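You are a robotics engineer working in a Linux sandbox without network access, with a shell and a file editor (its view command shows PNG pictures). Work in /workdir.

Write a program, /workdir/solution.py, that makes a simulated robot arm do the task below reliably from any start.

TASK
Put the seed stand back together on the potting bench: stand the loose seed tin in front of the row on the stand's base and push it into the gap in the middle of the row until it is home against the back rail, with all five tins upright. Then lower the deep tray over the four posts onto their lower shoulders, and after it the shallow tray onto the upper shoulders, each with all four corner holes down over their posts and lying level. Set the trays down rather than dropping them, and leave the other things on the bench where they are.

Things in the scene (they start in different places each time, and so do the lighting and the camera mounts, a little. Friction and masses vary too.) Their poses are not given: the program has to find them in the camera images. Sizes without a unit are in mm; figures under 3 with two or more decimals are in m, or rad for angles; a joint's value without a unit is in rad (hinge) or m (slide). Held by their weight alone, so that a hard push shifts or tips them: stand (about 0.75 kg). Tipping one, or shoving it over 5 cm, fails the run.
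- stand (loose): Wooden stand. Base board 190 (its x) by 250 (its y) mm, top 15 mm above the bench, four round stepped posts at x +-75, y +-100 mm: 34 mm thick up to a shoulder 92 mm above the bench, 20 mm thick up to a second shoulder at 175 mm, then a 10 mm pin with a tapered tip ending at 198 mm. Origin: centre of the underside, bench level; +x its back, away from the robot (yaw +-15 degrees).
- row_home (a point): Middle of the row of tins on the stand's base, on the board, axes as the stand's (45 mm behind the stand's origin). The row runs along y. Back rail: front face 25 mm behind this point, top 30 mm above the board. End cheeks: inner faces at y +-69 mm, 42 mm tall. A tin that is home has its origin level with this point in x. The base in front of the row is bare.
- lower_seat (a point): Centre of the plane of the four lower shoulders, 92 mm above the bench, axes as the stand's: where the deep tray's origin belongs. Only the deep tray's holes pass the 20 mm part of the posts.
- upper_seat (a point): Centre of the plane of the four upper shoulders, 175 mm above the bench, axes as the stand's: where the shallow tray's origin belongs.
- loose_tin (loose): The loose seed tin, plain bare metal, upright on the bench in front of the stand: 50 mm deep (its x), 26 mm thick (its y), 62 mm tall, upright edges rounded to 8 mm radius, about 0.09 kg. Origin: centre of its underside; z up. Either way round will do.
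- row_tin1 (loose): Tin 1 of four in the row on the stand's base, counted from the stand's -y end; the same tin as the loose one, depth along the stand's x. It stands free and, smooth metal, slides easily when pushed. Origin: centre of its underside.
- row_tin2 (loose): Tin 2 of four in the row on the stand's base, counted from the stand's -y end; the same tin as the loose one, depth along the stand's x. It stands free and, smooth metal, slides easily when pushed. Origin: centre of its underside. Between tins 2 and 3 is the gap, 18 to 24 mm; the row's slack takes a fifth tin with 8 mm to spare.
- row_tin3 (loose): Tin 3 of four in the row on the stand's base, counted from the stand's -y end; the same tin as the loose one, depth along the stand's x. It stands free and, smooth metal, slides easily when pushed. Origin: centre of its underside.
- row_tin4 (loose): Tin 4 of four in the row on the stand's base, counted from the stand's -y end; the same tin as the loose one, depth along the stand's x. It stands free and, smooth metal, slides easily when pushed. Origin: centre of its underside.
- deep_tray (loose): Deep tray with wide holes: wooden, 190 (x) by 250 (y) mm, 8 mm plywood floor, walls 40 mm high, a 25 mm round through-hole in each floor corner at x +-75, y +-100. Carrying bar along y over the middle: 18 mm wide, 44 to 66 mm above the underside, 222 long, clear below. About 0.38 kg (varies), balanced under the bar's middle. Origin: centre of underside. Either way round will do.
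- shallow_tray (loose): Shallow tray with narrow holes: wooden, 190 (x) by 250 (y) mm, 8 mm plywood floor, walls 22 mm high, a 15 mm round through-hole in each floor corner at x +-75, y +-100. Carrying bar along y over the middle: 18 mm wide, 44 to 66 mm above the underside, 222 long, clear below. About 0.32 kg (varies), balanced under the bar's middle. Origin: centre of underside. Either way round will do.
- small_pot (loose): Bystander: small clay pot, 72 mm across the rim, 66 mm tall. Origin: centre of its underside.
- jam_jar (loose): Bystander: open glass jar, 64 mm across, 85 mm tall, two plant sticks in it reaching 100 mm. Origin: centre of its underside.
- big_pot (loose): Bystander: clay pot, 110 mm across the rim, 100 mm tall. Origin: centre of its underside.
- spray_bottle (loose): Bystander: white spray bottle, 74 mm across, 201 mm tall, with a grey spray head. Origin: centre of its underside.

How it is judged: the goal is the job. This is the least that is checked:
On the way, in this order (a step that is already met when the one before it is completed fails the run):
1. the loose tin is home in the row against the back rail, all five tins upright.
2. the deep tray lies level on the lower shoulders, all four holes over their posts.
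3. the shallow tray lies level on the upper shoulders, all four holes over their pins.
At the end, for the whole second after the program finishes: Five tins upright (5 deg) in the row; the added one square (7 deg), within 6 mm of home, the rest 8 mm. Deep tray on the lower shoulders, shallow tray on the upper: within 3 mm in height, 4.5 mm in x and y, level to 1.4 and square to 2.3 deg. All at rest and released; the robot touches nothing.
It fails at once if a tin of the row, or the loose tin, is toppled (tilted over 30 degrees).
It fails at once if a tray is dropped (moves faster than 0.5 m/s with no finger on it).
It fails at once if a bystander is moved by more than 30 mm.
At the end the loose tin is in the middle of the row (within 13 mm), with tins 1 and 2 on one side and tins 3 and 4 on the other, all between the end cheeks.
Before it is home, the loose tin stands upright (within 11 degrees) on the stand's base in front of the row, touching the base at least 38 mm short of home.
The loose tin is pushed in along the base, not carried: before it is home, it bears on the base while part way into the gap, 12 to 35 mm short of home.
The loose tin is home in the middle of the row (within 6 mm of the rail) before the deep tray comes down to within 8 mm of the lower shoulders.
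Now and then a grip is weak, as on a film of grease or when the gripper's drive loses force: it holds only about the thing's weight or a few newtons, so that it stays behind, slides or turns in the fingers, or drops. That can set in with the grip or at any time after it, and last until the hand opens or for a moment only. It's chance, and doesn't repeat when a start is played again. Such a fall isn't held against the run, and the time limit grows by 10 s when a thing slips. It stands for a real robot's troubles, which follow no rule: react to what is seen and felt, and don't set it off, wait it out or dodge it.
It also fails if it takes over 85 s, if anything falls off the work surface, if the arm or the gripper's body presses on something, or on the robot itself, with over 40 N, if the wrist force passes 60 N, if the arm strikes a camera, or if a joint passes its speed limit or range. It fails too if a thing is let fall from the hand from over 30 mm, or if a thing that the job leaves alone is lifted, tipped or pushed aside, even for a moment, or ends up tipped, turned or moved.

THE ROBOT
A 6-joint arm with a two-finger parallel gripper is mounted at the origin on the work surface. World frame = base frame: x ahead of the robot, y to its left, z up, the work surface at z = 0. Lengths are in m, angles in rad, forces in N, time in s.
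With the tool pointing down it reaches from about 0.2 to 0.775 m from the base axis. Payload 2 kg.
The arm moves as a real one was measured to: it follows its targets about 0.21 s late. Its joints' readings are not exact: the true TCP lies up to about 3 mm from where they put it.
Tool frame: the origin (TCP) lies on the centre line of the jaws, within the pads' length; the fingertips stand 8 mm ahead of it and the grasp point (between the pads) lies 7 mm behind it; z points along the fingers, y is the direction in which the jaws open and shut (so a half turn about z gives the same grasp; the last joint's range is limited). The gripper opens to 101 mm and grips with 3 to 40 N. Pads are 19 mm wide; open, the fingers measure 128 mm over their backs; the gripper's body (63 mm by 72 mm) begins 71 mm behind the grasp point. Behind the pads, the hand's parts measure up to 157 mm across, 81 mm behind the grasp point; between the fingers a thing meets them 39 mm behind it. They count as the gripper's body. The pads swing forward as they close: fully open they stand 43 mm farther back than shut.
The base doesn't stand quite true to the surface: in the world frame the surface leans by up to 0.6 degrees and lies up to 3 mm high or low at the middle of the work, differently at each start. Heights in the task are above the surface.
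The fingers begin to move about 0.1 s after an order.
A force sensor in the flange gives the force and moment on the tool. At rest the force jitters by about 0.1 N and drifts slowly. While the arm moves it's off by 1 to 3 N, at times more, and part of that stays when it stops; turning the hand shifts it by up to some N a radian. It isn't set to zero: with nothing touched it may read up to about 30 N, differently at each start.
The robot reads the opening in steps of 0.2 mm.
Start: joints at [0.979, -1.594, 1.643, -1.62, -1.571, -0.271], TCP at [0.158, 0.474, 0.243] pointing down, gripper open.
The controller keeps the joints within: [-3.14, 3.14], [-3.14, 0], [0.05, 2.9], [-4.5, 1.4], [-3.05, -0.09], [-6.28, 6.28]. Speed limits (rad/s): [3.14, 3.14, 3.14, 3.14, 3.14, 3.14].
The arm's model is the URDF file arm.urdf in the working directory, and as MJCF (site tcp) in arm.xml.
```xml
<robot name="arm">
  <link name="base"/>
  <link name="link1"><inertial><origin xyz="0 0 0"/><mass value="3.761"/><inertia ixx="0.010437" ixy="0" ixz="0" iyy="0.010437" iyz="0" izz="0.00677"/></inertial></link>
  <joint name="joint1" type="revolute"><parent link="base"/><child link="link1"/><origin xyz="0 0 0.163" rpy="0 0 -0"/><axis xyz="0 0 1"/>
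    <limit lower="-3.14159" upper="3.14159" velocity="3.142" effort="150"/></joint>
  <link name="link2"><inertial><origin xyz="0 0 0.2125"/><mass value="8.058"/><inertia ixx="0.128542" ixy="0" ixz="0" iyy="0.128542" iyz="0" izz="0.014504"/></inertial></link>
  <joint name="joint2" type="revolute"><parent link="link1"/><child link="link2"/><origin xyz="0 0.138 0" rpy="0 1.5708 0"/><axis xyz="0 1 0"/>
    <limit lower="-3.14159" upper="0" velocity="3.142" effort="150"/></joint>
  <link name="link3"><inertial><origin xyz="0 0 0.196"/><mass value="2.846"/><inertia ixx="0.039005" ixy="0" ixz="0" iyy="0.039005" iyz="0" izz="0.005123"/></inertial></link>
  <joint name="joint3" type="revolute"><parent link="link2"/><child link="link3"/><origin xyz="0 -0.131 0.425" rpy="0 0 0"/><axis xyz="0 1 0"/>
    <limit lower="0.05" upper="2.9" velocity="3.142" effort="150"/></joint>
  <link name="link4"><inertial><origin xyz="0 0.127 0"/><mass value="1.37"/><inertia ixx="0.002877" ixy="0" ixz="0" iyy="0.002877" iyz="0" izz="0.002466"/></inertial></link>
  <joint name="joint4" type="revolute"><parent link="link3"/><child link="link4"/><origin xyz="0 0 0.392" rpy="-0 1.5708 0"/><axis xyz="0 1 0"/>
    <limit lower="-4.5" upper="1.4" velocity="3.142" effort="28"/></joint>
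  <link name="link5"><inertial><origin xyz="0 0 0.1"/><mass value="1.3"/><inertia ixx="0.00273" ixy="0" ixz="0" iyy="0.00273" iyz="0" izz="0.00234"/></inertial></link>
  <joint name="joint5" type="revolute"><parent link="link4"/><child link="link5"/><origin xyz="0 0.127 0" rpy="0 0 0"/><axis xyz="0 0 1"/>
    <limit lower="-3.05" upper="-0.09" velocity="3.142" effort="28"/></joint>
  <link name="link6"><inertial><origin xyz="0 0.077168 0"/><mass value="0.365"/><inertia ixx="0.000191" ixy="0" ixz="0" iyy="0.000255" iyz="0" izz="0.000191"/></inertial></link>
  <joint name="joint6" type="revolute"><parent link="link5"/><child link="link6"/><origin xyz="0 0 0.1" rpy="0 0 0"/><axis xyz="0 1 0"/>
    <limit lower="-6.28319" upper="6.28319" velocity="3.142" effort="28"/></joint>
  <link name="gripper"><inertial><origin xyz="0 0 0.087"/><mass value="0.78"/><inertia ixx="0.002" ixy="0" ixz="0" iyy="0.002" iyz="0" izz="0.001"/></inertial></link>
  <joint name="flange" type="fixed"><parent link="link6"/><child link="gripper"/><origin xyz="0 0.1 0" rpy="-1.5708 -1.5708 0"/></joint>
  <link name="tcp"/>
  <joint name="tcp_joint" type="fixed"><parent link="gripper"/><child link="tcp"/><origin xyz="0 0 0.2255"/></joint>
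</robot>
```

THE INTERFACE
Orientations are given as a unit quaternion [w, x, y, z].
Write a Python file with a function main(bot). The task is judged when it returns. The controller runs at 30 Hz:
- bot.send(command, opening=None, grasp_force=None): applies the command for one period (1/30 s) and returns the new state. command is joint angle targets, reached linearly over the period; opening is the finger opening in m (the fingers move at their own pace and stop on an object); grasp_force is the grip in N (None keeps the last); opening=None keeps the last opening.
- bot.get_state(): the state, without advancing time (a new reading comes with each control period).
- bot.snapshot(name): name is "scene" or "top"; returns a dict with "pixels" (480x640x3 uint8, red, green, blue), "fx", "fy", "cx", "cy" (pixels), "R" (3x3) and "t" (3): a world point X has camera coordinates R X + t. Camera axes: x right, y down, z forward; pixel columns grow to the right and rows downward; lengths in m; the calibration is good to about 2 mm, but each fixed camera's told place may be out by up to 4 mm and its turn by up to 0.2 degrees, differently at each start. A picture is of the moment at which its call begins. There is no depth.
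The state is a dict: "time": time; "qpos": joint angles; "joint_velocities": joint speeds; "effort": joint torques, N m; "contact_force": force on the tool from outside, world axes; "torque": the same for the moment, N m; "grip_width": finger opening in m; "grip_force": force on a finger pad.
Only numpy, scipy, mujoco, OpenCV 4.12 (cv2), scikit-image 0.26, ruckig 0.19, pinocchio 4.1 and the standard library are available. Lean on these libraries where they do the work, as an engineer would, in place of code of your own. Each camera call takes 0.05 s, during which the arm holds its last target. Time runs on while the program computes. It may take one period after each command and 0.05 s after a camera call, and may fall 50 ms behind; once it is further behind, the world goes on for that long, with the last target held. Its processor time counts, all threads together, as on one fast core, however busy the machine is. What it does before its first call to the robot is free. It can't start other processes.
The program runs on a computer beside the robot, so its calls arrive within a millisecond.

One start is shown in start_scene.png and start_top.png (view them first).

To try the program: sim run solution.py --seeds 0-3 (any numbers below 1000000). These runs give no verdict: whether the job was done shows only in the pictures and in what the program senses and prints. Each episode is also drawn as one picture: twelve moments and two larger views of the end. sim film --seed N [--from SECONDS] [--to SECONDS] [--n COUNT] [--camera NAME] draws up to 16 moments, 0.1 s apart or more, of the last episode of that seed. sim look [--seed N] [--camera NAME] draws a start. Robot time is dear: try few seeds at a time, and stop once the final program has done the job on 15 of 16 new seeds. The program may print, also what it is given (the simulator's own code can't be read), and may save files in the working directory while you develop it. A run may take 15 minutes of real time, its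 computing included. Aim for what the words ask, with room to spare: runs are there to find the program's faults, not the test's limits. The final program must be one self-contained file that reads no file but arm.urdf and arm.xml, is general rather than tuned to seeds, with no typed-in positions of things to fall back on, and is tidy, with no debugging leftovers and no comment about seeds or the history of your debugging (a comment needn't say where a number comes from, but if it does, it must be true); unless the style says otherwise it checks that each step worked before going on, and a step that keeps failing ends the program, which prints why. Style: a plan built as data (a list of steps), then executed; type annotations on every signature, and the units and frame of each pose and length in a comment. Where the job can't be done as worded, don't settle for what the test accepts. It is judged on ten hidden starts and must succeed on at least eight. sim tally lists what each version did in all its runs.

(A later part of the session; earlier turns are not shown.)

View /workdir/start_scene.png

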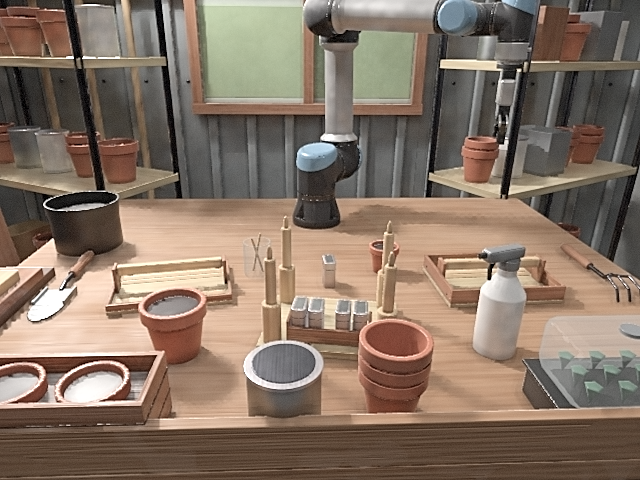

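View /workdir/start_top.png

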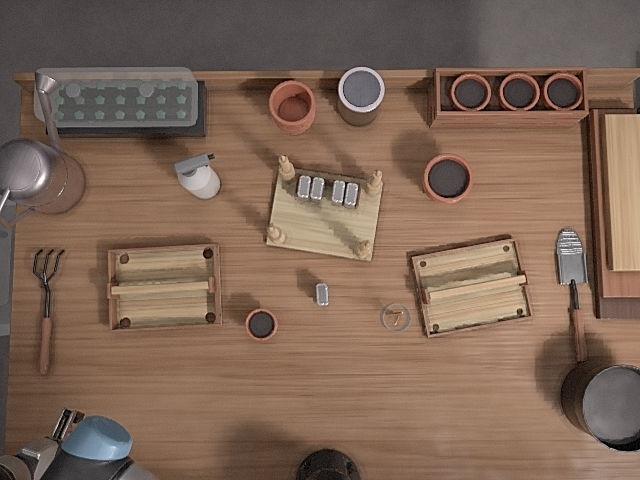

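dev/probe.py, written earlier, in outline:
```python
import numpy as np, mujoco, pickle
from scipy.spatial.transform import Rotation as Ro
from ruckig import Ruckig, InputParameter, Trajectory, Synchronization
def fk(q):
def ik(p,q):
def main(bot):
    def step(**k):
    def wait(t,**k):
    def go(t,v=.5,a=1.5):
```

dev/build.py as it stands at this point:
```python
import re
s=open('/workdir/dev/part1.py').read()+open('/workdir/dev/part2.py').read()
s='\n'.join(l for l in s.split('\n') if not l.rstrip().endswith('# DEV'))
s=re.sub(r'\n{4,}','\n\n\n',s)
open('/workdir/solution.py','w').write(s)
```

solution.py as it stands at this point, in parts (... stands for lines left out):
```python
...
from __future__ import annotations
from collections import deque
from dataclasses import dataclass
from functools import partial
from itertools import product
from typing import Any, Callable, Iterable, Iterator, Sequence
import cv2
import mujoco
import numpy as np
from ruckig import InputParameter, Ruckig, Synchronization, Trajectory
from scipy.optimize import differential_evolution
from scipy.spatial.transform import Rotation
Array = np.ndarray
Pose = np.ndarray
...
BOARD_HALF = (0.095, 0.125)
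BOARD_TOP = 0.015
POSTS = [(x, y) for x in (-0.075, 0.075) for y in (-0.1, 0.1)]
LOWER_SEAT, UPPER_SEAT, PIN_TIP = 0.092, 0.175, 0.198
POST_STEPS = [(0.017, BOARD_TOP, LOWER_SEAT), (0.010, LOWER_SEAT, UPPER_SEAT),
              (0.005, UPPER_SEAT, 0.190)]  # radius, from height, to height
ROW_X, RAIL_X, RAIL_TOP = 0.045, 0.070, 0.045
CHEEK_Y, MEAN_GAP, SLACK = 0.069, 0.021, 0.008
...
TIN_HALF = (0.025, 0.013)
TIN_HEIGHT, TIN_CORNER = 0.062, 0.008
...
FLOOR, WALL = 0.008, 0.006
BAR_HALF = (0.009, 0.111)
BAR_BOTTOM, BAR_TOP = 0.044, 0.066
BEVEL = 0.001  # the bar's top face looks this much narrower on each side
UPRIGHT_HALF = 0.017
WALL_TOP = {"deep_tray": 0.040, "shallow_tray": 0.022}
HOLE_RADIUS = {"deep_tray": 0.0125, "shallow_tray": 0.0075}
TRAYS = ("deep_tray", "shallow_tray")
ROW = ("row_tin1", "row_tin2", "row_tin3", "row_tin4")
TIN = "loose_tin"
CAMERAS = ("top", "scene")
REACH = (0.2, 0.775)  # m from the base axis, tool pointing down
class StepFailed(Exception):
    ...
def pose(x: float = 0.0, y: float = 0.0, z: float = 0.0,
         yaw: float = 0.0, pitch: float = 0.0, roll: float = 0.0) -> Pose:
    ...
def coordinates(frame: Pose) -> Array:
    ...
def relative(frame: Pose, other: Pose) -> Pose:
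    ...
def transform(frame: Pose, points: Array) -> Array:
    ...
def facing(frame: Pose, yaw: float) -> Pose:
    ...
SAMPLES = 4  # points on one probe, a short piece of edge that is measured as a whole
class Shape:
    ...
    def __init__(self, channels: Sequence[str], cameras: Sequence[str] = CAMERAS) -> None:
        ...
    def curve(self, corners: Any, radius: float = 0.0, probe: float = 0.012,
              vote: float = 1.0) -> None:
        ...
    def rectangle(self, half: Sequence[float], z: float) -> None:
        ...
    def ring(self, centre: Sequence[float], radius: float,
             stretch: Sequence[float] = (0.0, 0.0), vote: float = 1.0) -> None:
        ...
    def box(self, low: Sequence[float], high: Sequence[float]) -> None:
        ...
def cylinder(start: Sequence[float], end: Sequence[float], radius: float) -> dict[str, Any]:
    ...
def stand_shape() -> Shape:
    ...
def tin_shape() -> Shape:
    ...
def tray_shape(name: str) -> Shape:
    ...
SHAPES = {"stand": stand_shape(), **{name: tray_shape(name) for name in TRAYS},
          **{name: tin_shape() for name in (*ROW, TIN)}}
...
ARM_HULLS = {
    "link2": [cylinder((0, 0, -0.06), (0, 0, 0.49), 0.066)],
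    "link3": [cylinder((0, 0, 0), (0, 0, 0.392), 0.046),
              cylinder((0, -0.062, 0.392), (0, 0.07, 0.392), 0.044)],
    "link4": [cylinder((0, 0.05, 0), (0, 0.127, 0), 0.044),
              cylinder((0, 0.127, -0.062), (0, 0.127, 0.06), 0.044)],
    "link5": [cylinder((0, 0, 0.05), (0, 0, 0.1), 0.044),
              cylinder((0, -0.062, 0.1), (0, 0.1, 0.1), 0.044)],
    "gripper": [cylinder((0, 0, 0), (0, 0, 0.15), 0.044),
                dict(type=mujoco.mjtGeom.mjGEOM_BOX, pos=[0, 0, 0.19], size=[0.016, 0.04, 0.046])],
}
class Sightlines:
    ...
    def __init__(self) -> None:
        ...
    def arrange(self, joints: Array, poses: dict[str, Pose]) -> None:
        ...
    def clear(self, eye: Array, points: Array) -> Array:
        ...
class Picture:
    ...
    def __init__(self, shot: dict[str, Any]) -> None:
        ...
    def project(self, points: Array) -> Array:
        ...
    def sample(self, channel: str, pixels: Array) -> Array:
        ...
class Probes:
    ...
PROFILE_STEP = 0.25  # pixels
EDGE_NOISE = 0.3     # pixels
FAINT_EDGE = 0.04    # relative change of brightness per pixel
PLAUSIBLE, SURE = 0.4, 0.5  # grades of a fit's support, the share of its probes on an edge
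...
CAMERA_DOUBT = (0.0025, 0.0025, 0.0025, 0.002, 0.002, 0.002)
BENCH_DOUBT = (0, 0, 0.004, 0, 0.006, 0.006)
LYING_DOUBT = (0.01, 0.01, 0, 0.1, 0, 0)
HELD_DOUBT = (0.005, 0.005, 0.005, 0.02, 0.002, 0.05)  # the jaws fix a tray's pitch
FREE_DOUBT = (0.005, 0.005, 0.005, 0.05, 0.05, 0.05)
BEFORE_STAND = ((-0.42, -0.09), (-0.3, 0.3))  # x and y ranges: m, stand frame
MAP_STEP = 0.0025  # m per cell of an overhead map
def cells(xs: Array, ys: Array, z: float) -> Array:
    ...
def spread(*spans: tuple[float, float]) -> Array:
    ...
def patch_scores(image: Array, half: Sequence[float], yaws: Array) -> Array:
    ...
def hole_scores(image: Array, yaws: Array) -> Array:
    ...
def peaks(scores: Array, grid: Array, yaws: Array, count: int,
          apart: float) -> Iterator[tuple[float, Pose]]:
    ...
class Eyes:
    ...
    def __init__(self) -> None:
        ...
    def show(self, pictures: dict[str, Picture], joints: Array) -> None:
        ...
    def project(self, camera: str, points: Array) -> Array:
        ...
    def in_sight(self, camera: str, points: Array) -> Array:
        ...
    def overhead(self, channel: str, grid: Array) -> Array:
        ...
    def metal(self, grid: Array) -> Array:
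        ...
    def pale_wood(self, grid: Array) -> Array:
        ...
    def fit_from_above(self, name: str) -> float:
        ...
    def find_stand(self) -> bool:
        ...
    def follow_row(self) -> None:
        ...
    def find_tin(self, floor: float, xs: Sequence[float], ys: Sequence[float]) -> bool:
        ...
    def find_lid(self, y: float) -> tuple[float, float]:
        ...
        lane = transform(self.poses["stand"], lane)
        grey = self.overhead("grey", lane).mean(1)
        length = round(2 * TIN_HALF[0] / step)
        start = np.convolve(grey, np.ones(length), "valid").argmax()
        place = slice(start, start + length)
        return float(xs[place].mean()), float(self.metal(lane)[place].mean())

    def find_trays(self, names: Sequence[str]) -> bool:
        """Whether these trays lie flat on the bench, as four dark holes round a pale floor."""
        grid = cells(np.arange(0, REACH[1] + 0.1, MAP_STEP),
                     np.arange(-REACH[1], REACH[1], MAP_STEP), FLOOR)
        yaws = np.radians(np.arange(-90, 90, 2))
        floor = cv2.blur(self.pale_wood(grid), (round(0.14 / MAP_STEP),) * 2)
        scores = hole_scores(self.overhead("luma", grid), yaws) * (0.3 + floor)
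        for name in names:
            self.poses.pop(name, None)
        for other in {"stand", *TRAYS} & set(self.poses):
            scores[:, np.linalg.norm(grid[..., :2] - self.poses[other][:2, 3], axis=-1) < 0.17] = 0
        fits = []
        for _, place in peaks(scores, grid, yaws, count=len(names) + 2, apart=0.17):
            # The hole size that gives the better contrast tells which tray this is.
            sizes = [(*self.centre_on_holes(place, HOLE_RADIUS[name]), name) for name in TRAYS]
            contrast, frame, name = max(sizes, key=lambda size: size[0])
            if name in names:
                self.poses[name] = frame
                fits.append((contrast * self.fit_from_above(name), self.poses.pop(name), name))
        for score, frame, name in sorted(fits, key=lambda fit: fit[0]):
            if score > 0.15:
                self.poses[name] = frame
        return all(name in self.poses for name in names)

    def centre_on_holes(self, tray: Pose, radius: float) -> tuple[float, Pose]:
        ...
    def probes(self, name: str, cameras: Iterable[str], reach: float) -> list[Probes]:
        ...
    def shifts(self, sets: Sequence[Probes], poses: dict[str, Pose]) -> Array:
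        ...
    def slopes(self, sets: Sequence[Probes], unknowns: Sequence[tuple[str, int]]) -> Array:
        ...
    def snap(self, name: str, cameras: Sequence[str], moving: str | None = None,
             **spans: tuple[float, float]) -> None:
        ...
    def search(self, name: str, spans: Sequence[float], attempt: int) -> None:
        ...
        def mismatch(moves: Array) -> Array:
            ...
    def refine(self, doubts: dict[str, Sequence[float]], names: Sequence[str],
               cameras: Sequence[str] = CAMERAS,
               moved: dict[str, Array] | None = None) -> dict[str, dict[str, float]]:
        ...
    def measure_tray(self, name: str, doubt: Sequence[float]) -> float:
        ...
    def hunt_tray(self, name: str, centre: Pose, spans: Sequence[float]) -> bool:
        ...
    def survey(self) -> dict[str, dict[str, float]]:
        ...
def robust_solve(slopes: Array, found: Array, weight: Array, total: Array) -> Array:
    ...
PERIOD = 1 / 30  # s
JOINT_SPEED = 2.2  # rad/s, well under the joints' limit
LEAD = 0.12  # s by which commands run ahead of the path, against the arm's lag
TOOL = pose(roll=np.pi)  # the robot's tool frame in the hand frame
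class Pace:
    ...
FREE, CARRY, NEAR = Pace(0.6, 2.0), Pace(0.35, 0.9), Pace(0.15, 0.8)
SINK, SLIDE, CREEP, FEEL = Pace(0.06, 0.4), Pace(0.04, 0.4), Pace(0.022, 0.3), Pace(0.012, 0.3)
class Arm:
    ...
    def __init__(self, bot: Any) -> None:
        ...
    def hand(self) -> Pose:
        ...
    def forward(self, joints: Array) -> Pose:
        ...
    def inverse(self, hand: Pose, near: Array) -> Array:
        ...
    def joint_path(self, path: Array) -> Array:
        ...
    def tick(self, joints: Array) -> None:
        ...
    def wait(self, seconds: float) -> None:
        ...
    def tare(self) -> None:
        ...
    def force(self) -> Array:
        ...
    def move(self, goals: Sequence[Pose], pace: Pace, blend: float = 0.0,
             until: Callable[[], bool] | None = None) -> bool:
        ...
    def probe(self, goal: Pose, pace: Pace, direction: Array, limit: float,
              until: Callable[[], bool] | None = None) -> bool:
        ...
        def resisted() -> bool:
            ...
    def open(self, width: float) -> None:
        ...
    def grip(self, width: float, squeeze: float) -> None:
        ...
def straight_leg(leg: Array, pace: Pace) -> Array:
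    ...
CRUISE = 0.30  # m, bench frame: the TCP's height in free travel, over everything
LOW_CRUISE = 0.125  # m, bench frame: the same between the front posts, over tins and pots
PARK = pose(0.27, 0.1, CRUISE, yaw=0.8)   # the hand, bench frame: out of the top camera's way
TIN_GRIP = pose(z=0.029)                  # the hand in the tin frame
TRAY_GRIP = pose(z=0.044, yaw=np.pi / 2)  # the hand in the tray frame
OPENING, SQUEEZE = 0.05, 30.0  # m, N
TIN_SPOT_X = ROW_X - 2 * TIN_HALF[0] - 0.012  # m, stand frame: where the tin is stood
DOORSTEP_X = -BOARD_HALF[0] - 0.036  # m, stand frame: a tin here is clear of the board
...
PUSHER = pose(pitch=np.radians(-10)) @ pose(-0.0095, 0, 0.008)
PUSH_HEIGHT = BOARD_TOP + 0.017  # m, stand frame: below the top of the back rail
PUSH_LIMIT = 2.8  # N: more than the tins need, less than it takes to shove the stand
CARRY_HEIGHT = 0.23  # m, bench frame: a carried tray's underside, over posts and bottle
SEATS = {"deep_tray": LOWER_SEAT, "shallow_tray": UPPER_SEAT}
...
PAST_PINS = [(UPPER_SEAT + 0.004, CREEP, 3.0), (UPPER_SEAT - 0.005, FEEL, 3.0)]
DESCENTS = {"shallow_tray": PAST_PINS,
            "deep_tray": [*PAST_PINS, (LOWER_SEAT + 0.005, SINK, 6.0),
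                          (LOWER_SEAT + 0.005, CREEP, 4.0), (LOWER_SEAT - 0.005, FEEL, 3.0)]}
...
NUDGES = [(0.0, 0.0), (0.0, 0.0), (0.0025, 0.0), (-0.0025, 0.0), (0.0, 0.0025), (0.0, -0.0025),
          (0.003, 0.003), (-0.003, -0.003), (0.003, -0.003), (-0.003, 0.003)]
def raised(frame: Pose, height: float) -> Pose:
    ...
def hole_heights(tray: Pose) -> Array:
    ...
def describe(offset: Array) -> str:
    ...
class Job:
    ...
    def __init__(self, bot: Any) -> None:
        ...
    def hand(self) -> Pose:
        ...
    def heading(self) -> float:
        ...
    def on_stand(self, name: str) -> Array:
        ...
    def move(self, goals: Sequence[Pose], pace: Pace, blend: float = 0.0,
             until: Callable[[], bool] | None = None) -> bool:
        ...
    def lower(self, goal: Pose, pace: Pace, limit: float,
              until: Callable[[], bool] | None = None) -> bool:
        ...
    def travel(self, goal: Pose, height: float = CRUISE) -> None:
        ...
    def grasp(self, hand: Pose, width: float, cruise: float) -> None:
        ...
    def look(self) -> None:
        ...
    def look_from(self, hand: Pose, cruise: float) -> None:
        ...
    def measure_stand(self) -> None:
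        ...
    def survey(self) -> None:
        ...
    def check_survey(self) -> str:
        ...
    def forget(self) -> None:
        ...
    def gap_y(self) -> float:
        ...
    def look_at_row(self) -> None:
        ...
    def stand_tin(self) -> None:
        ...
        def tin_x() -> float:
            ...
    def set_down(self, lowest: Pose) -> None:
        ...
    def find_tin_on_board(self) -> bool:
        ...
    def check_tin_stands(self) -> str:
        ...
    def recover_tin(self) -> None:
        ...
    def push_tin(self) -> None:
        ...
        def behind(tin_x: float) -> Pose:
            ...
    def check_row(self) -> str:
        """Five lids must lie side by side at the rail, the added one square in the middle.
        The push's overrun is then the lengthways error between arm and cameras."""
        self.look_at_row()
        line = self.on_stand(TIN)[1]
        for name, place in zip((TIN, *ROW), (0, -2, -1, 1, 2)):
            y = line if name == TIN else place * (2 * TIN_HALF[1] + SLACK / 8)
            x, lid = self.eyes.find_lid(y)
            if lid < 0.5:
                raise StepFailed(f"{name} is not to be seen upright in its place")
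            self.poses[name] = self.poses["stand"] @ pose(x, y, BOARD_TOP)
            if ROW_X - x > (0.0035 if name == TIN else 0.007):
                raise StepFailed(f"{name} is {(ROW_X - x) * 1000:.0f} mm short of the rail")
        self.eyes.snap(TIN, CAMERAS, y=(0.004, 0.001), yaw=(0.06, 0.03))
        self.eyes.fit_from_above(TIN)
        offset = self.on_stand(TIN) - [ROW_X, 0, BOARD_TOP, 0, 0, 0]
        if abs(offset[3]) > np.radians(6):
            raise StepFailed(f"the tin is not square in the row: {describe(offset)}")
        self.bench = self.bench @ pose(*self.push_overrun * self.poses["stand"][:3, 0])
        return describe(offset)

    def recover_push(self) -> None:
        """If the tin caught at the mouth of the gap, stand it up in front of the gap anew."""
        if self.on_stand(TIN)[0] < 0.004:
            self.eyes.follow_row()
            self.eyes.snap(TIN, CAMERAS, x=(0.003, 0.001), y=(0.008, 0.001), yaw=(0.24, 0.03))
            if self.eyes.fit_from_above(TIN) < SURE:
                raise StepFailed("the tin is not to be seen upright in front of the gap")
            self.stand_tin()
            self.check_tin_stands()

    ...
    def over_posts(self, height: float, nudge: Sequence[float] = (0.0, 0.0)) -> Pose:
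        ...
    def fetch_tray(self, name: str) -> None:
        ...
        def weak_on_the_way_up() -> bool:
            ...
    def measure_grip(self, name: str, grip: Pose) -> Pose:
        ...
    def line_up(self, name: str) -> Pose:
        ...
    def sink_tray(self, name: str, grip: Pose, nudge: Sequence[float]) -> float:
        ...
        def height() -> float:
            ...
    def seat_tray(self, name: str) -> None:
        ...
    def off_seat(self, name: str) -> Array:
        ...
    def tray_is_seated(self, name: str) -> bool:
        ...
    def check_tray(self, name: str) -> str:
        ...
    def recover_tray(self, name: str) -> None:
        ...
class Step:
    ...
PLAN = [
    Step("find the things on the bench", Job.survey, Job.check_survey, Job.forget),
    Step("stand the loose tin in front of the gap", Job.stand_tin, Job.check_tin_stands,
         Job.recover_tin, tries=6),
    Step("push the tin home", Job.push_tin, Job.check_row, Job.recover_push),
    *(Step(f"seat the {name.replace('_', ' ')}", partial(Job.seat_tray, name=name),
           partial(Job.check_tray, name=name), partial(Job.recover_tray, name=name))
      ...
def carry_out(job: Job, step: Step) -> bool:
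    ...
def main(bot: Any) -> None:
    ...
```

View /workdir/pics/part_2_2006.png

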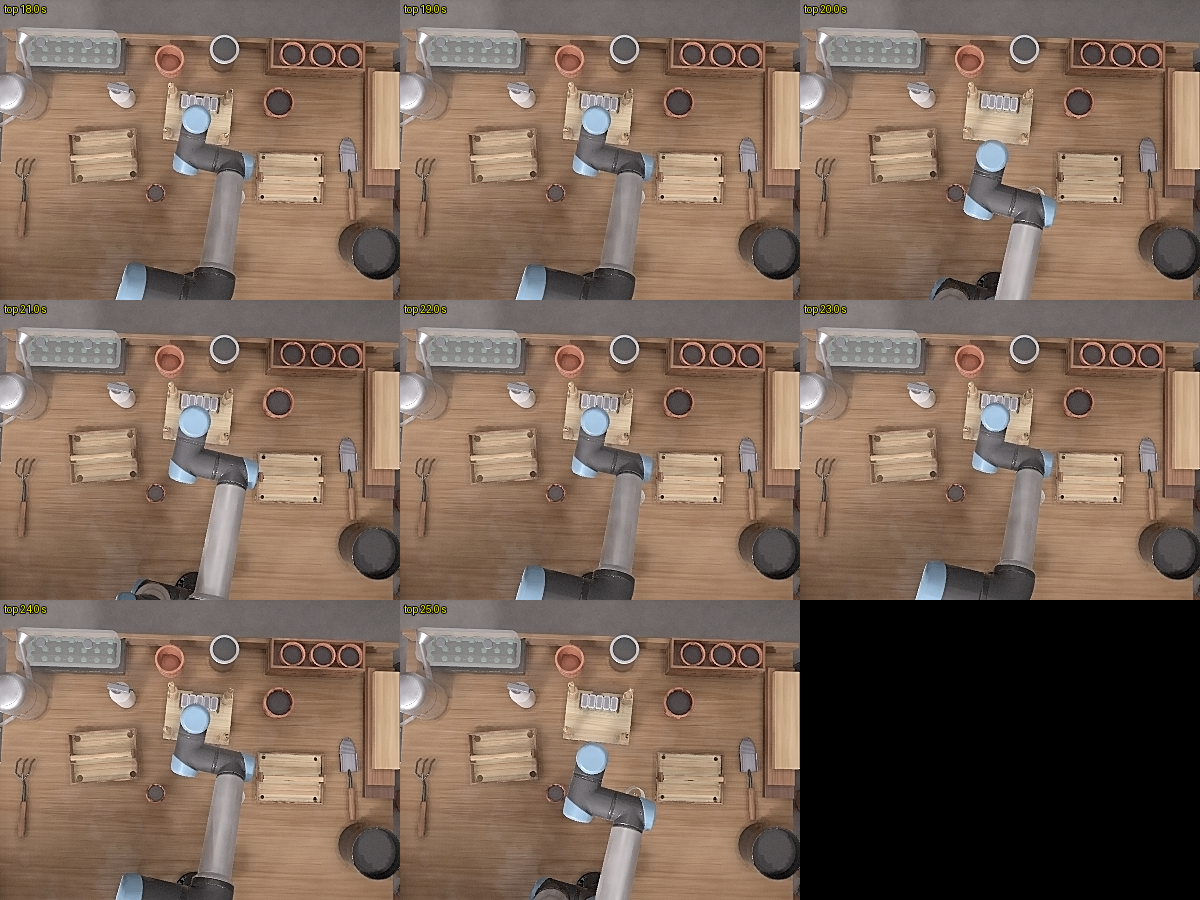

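```bash
cd /workdir && python - <<'E'
import cv2,numpy as np
rows=[]
for f in ('pics/part_2_2006.png','pics/part_3_2005.png'):
    im=cv2.imread(f); print(im.shape)
    a=im[75:150,800+155:800+245]; b=im[600+75:600+150,400+155:400+245]
    rows.append(cv2.resize(np.hstack([a,b]),None,fx=7,fy=7,interpolation=cv2.INTER_CUBIC))
cv2.imwrite('pics/z.png',np.vstack(rows))
E
sim film --seed 2006 --from 20.2 --to 20.3 --n 1 --camera top
```

View /workdir/pics/z.png

```text
(900, 1200, 3)
(900, 1200, 3)
picture: /workdir/pics/part_4_2006.png
```

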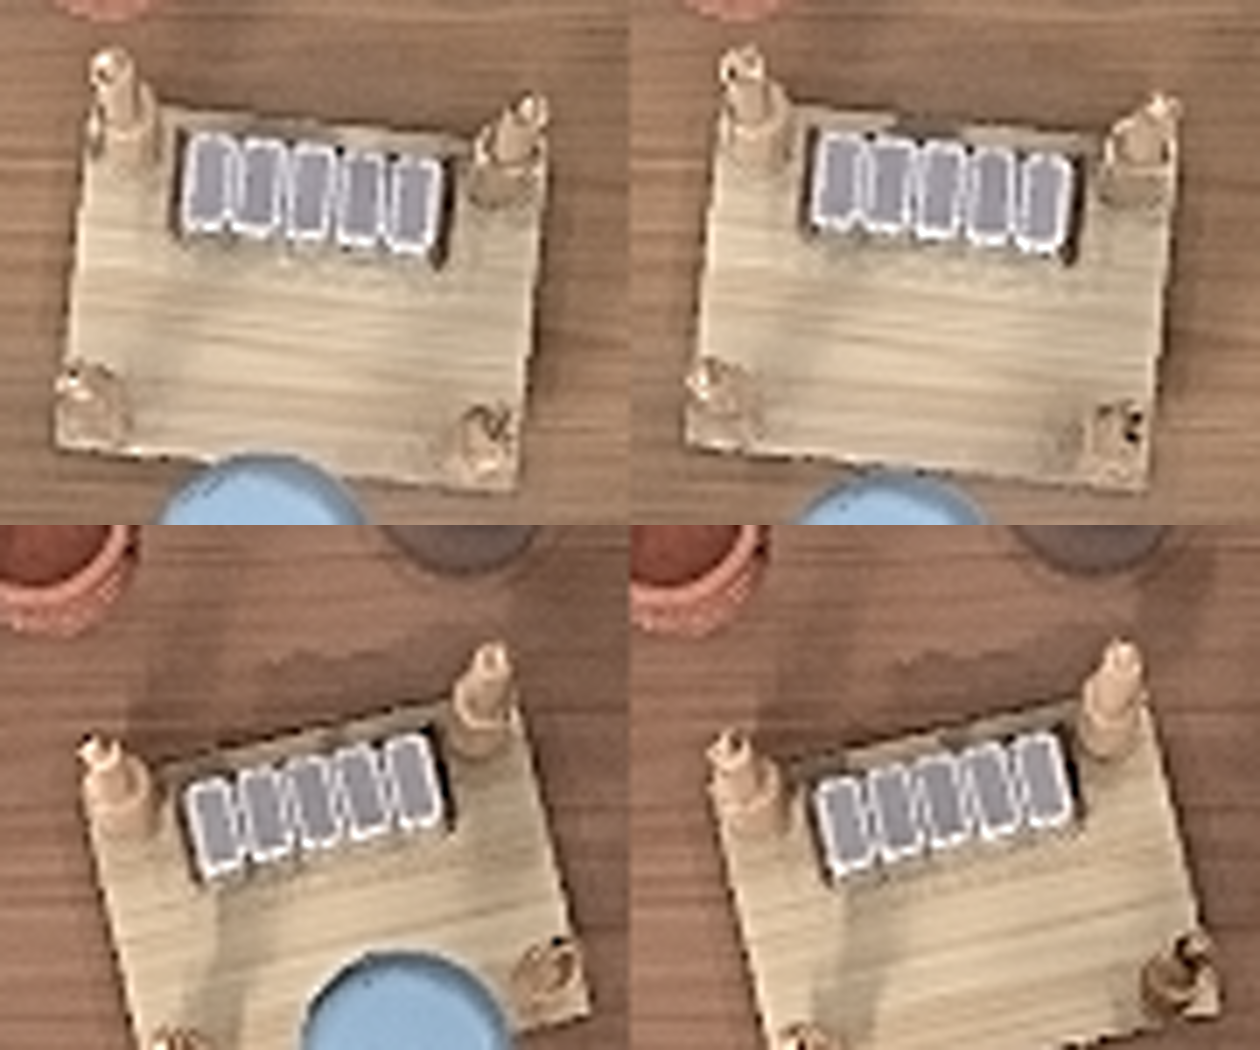

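```bash
cd /workdir && ls data/*.pk; cat dev/t3.py; export OMP_NUM_THREADS=1 OPENBLAS_NUM_THREADS=1; cat dev/part1.py dev/part2.py > dev/sol.py
cat > dev/t14.py <<'E'
import sys,re; sys.path.insert(0,'dev')
from t3 import *
import probe
cases=[]
for f in sorted(glob.glob('data/s*.pk')):
    seed=re.findall(r'\d+',f)[0];S=load(seed)
    low=[s for s in S if abs(probe.fk(s[0]['qpos'])[0][2]-.125)<.015]
    if len(S)<=6 or len(low)<2: continue
    E=Eyes();show(E,S[0]);E.survey()
    show(E,low[-1]);E.refine({'stand':LYING_DOUBT},['stand'])
    x,l=E.find_lid(0.)
    if x<.04: continue
    for n,p in zip(ROW,(-2,-1,1,2)): E.poses[n]=E.poses['stand']@pose(x,p*.027,BOARD_TOP)
    cases.append((seed,E,x))
if __name__=='__main__':
    ims=[]
    for seed,E,x in cases:
        o=[]
        for y in np.arange(-2,2.1,.5)/1e3:
            E.poses[TIN]=E.poses['stand']@pose(x,y,BOARD_TOP)
            E.snap(TIN,CAMERAS,y=(.004,.001),yaw=(.06,.03));E.fit_from_above(TIN)
            o.append((coordinates(relative(E.poses['stand'],E.poses[TIN]))*U)[3])
        print(seed,np.round(o,1))
        g=transform(E.poses['stand'],cells(np.arange(.08,.01,-.0004),np.arange(.075,-.075,-.0004),.077))
        p=E.project('top',g)
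        ims.append(np.dstack([E.pictures['top'].sample(c,p)-20 for c in('blue','green','red')]).clip(0,255).astype(np.uint8))
    while len(ims)%3: ims.append(ims[0]*0)
    cv2.imwrite('pics/z.png',np.vstack([np.hstack(ims[i:i+3]) for i in range(0,len(ims),3)]))
E
python dev/t14.py
```

View /workdir/pics/z.png

```text
data/probe.pk
data/s0.pk
data/s1.pk
data/s1005.pk
data/s13.pk
data/s14.pk
data/s15.pk
data/s16.pk
data/s17.pk
data/s18.pk
data/s19.pk
data/s2.pk
data/s20.pk
data/s21.pk
data/s22.pk
data/s3.pk
data/s4.pk
data/tr.pk
import sys; sys.path.insert(0,'dev')
from t1 import *
import part1
def load(seed):
    log,shots=pickle.load(open('data/s%s.pk'%seed,'rb'));return [(shots[i][1],shots[i][2],shots[i+1][2]) for i in range(0,len(shots),2)]
def show(E,s,t=None):
    if t is not None: s=min(s,key=lambda s:abs(s[0]['time']-t))
    E.show({'top':Picture(s[1]),'scene':Picture(s[2])},s[0]['qpos']);return s
if __name__=='__main__':
  ims=[]
  for seed,t in ((0,34),(1,20.9),(1,26.1)):
    S=load(seed);E=Eyes();show(E,S[0]);E.survey();s=show(E,S,t);E.refine({'stand':LYING_DOUBT},['stand'])
    P=E.pictures['top'];P.channels['grey']=100*P.channels['blue']/P.channels['red'];P.channels['mix']=P.channels['blue']**3/P.channels['red']**2
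    row=[]
    G=transform(E.poses['stand'],cells(np.arange(.09,-.02,-.0004),np.arange(.08,-.08,-.0004),.077))
    for ch in('blue','grey','mix'):
        a=P.sample(ch,E.project('top',G));row.append((a-a.min())/np.ptp(a)*255)
        for n in (*ROW,TIN): SHAPES[n].channel=ch
        for name, place in zip((*ROW, TIN), (-2, -1, 1, 2, 0)):
            E.poses[name] = E.poses['stand'] @ pose(ROW_X - 0.001, place * 0.0275, BOARD_TOP)
        for n in (*ROW,TIN): E.snap(n,CAMERAS,x=(.028,.001),y=(.004,.001),yaw=(.09,.03))
        r=E.refine(dict.fromkeys((*ROW,TIN),LYING_DOUBT),(*ROW,TIN))
        print(seed,ch,[((coordinates(relative(E.poses['stand'],E.poses[n]))*U)[[0,1,3]].round(1).tolist(),round(r[n],2)) for n in r])
    for n in (*ROW,TIN): SHAPES[n].channel='blue'
    ims.append(np.hstack(row))
  cv2.imwrite('pics/z.png',np.vstack(ims).astype(np.uint8))
0 [1.8 1.7 1.8 1.8 1.8 1.8 1.7 1.8 1.8]
1 [0.1 0.3 0.3 0.3 0.2 0.3 0.2 0.3 0.3]
13 [-0.8 -0.7 -0.7 -0.7 -0.8 -0.8 -0.8 -0.7 -0.7]
14 [-3.6 -3.7  1.9 -3.7 -3.6  0.7 -3.6  0.7 -3.6]
15 [-1.  -7.3 -1.  -7.3 -1.  -7.3 -1.  -7.3 -1. ]
16 [0.5 0.5 0.5 0.7 0.5 0.5 0.5 0.5 0.5]
17 [-0.5 -0.4 -0.4 -0.4 -0.5 -0.4 -0.5 -0.4 -0.5]
18 [0.4 0.4 0.4 0.5 0.3 0.4 0.3 0.4 0.3]
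19 [1.  1.  1.  1.  1.  1.  1.  0.9 1. ]
2 [-2.2 -1.7 -1.1 -1.7 -2.2  2.  -2.2 -1.3 -2.2]
20 [0.5 0.5 0.5 0.3 0.5 0.4 0.5 0.4 0.7]
21 [0.3 0.4 0.3 0.2 0.3 0.2 0.1 0.2 0.3]
22 [1.5 1.5 1.5 1.3 1.3 1.3 1.3 1.3 1.3]
3 [-0.1  0.2 -0.2  0.2 -0.1  0.2 -0.1 -0.3 -0.1]
4 [-0.   0.7 -0.   9.1 -0.  -0.  -0.1 -0.  -0. ]
```

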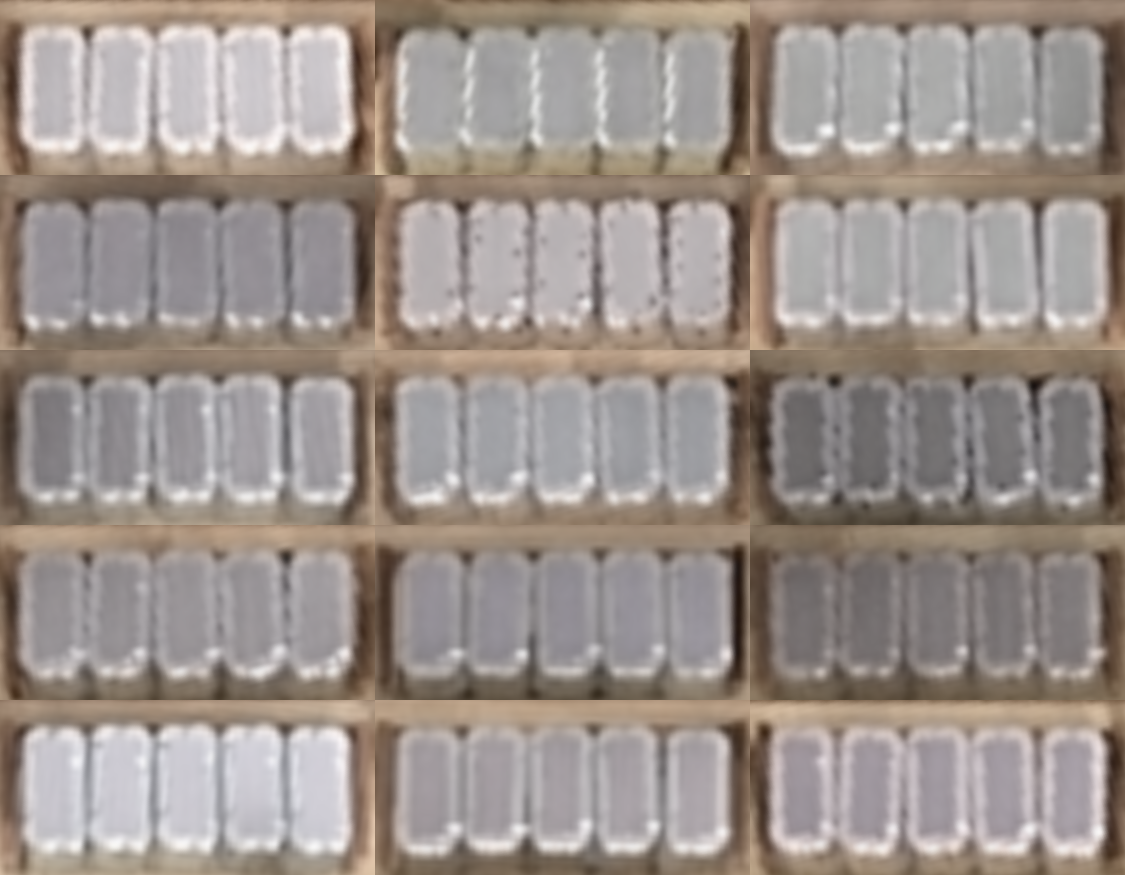

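```bash
cd /workdir && export OMP_NUM_THREADS=1 OPENBLAS_NUM_THREADS=1
cat > dev/t15.py <<'E'
import sys; sys.path.insert(0,'dev')
from t14 import *
def lid_yaw(E,tin,hy,ch='luma'):
    yaws=np.radians(np.arange(-15,15.1,.5))
    patch=cells(np.linspace(-1,1,17)*(TIN_HALF[0]-TIN_CORNER),np.arange(-hy,hy+1e-6,.001),TIN_HEIGHT)
    c=[E.overhead(ch,transform(tin@pose(yaw=y),patch)).mean(0).var() for y in yaws]
    return np.degrees(yaws[np.argmax(c)])
def skewed(E,x,deg):
    # turn the middle lid in the picture, pushing the neighbours aside
    P=E.pictures['top'];img=P.channels['luma'];S=E.poses['stand']
    c=np.array([[.0,.08,.077],[.0,-.08,.077],[.08,.08,.077],[.08,-.08,.077]])
    H=cv2.getPerspectiveTransform(E.project('top',transform(S,c)).astype(np.float32),c[:,:2].astype(np.float32))
    uv=np.dstack(np.meshgrid(np.arange(640.),np.arange(480.)));w=cv2.perspectiveTransform(uv,H)
    z=(w[...,0]-x)+1j*(w[...,1]-.0005);r=z*np.exp(-1j*np.radians(deg))
    ins=(abs(r.imag)<.0135)&(abs(r.real)<.027)
    push=.017*abs(np.sin(np.radians(deg)))
    src=np.where(ins,r,z-1j*np.sign(z.imag)*push)
    hole=~ins&(abs(z.imag)<.0135+push)&(abs(z.real)<.025)
    q=cv2.perspectiveTransform(np.dstack([src.real+x,src.imag+.0005]),np.linalg.inv(H)).astype(np.float32)
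    out=cv2.remap(img,q,None,cv2.INTER_CUBIC);out[hole]*=.75
    return out
for hy in (.012,.014,.016):
  print('half',hy)
  for seed,E,x in cases:
    o=[lid_yaw(E,E.poses['stand']@pose(x,y,BOARD_TOP),hy) for y in np.arange(-2,2.1,1)/1e3]
    keep=E.pictures['top'].channels['luma'];s=[]
    for d in(-9,9):
        E.pictures['top'].channels['luma']=skewed(E,x,d);s.append(lid_yaw(E,E.poses['stand']@pose(x,0,BOARD_TOP),hy));E.pictures['top'].channels['luma']=keep
    print('%4s'%seed,np.round(o,1),np.round(s,1))
E
python dev/t15.py
```

```text
half 0.012
   0 [ 1.5  1.5  0.5 -1.  -0.5] [-8. 10.]
   1 [1.  1.5 2.  3.  2. ] [-6.5 11. ]
  13 [ 0.5  0.5 -1.  -1.   0. ] [-12. -15.]
  14 [ 1.5  1.5  1.5 -1.5 -0.5] [-10. -15.]
  15 [ 0.5  1.5  6.  -1.5 -1. ] [ 15. -15.]
  16 [2.  2.5 2.  0.  0. ] [ -9.5 -15. ]
  17 [2.  2.  2.  1.5 1.5] [-7.  10.5]
  18 [1.5 2.  0.5 0.5 1. ] [-8.5  9.5]
  19 [1.5 1.5 2.  1.  1.5] [-8.  10.5]
   2 [2.  2.5 2.5 1.5 1. ] [-6.5 11.5]
  20 [ 0.5 -2.  -0.5  0.  -0.5] [-9.5  8.5]
  21 [1.  1.  0.5 0.  0.5] [-9.   9.5]
  22 [ 1.   1.5  1.  -1.  -1. ] [ 15. -14.]
   3 [ 0.   0.   0.  -0.5  0. ] [-10.    9.5]
   4 [0.5 0.5 0.5 0.5 0.5] [-8.   9.5]
half 0.014
   0 [ 1.  -0.5  0.   0.5  0. ] [-8. 10.]
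   1 [1.  1.5 2.5 3.  2. ] [-5.  8.]
  13 [0.  0.  0.5 0.5 0. ] [-8.   8.5]
  14 [1.5 0.5 0.5 0.5 0.5] [-7.   7.5]
  15 [0.  0.  0.  0.5 0. ] [-12.    9.5]
  16 [2.  1.5 1.5 2.  1. ] [-8.   8.5]
  17 [1.5 1.5 1.5 1.5 1.5] [-5.5 10.5]
  18 [1.  1.  1.  1.5 0. ] [-6.   8.5]
  19 [1.5 1.5 1.  1.5 1.5] [-8.   8.5]
   2 [2. 2. 1. 1. 1.] [-6.5  9.5]
  20 [-0.5  0.5  1.  -0.5 -0.5] [-3. -2.]
  21 [0.5 0.  0.5 0.5 0. ] [-8.5  8. ]
  22 [1. 0. 0. 0. 0.] [-8.  9.]
   3 [0.  0.  0.  0.5 0.5] [-8.5  8. ]
   4 [1.  0.5 0.5 0.5 0. ] [-7.5  8.5]
half 0.016
   0 [0.5 0.5 0.5 0.  0. ] [-5.   4.5]
   1 [1. 1. 1. 1. 2.] [-5.  7.]
  13 [0. 0. 0. 0. 0.] [-4.   3.5]
  14 [0.5 0.5 0.5 0.5 0.5] [-3.5  4.5]
  15 [ 0.   0.  -0.5 -0.5  0. ] [-3.  3.]
  16 [2.  2.  1.5 1.  1.5] [-4.5  4.5]
  17 [1.5 1.5 1.  1.  0.5] [-4.5  7. ]
  18 [1.  1.  0.5 0.5 0.5] [-3.5  6. ]
  19 [1.5 1.5 1.5 1.5 1. ] [-5.   6.5]
   2 [1.  1.  1.5 1.  0.5] [-5.   4.5]
  20 [ 1.   0.  -0.5 -0.5  0. ] [-3.   5.5]
  21 [0.5 0.5 0.5 0.  0. ] [-4.   4.5]
  22 [0. 0. 0. 0. 0.] [-4.5  4.5]
   3 [ 0.   0.5  0.5 -0.5 -0.5] [-3.5  5.5]
   4 [ 0.5  1.   0.5 -0.5 -0.5] [-6.   7.5]
```

```bash
cd /workdir && python - <<'E'
p=open('dev/part1.py').read()
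old='''    def find_trays(self, names'''
new='''    def lid_turn(self, tin: Pose) -> float:
        """How far (rad) a tin in the row is turned from the pose `tin` (bench frame): the turn
        at which its long rims show sharpest. An edge fit would stray onto its neighbours'."""
        turns = np.radians(np.linspace(-15, 15, 61))
        lid = cells(np.linspace(-1, 1, 17) * (TIN_HALF[0] - TIN_CORNER),
                    np.linspace(-1, 1, 29) * (TIN_HALF[1] + 0.001), TIN_HEIGHT)
        views = self.overhead("luma", np.array([transform(tin @ pose(yaw=turn), lid)
                                                for turn in turns]))
        return float(turns[views.mean(1).var(1).argmax()])

    def find_trays(self, names'''
assert p.count(old)==1
open('dev/part1.py','w').write(p.replace(old,new))
p=open('dev/part2.py').read()
a=p.index('        self.eyes.snap(TIN, CAMERAS, y=(0.004, 0.001), yaw=(0.06, 0.03))')
b=p.index('    def recover_push')
p=p[:a]+'''        turn = np.degrees(self.eyes.lid_turn(self.poses[TIN]))
        if abs(turn) > 5:
            raise StepFailed(f"the tin is {turn:+.1f} deg out of square in the row")
        self.bench = self.bench @ pose(*self.push_overrun * self.poses["stand"][:3, 0])
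        short = (ROW_X - self.on_stand(TIN)[0]) * 1000
        return f"{short:.1f} mm short of the rail, turned {turn:+.1f} deg"

'''+p[b:]
open('dev/part2.py','w').write(p)
E
cp solution.py dev/solution_v15.py; python dev/build.py; diff dev/solution_v15.py solution.py; cat dev/part1.py dev/part2.py > dev/sol.py
export OMP_NUM_THREADS=1 OPENBLAS_NUM_THREADS=1
python - <<'E'
import sys,time; sys.path.insert(0,'dev')
from t14 import *
for seed,E,x in cases:
    t=time.process_time()
    o=[np.degrees(E.lid_turn(E.poses['stand']@pose(x+dx,y,BOARD_TOP))) for dx in(-.001,0,.001) for y in np.arange(-3,3.1,.5)/1e3]
    print(seed,round(min(o),1),round(max(o),1),'%.0f ms'%((time.process_time()-t)/len(o)*1e3))
E
```

View /workdir/pics/film_69_2001.png

```text
457a458,467
>     def lid_turn(self, tin: Pose) -> float:
>         """How far (rad) a tin in the row is turned from the pose `tin` (bench frame): the turn
>         at which its long rims show sharpest. An edge fit would stray onto its neighbours'."""
>         turns = np.radians(np.linspace(-15, 15, 61))
>         lid = cells(np.linspace(-1, 1, 17) * (TIN_HALF[0] - TIN_CORNER),
>                     np.linspace(-1, 1, 29) * (TIN_HALF[1] + 0.001), TIN_HEIGHT)
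>         views = self.overhead("luma", np.array([transform(tin @ pose(yaw=turn), lid)
>                                                 for turn in turns]))
>         return float(turns[views.mean(1).var(1).argmax()])
> 
1085,1089c1095,1097
<         self.eyes.snap(TIN, CAMERAS, y=(0.004, 0.001), yaw=(0.06, 0.03))
<         self.eyes.fit_from_above(TIN)
<         offset = self.on_stand(TIN) - [ROW_X, 0, BOARD_TOP, 0, 0, 0]
<         if abs(offset[3]) > np.radians(6):
<             raise StepFailed(f"the tin is not square in the row: {describe(offset)}")
---
>         turn = np.degrees(self.eyes.lid_turn(self.poses[TIN]))
>         if abs(turn) > 5:
>             raise StepFailed(f"the tin is {turn:+.1f} deg out of square in the row")
1091c1099,1100
<         return describe(offset)
---
>         short = (ROW_X - self.on_stand(TIN)[0]) * 1000
>         return f"{short:.1f} mm short of the rail, turned {turn:+.1f} deg"
0 -1.0 1.5 3 ms
1 0.5 3.0 3 ms
13 -1.0 1.0 3 ms
14 -0.5 1.5 3 ms
15 -1.5 1.5 3 ms
16 0.0 2.5 3 ms
17 0.5 2.0 3 ms
18 0.0 1.5 3 ms
19 0.5 2.0 3 ms
2 0.0 2.5 3 ms
20 -1.5 1.0 3 ms
21 -0.5 0.5 3 ms
22 -1.0 1.0 3 ms
3 -0.5 0.5 3 ms
4 -0.5 1.0 3 ms
```

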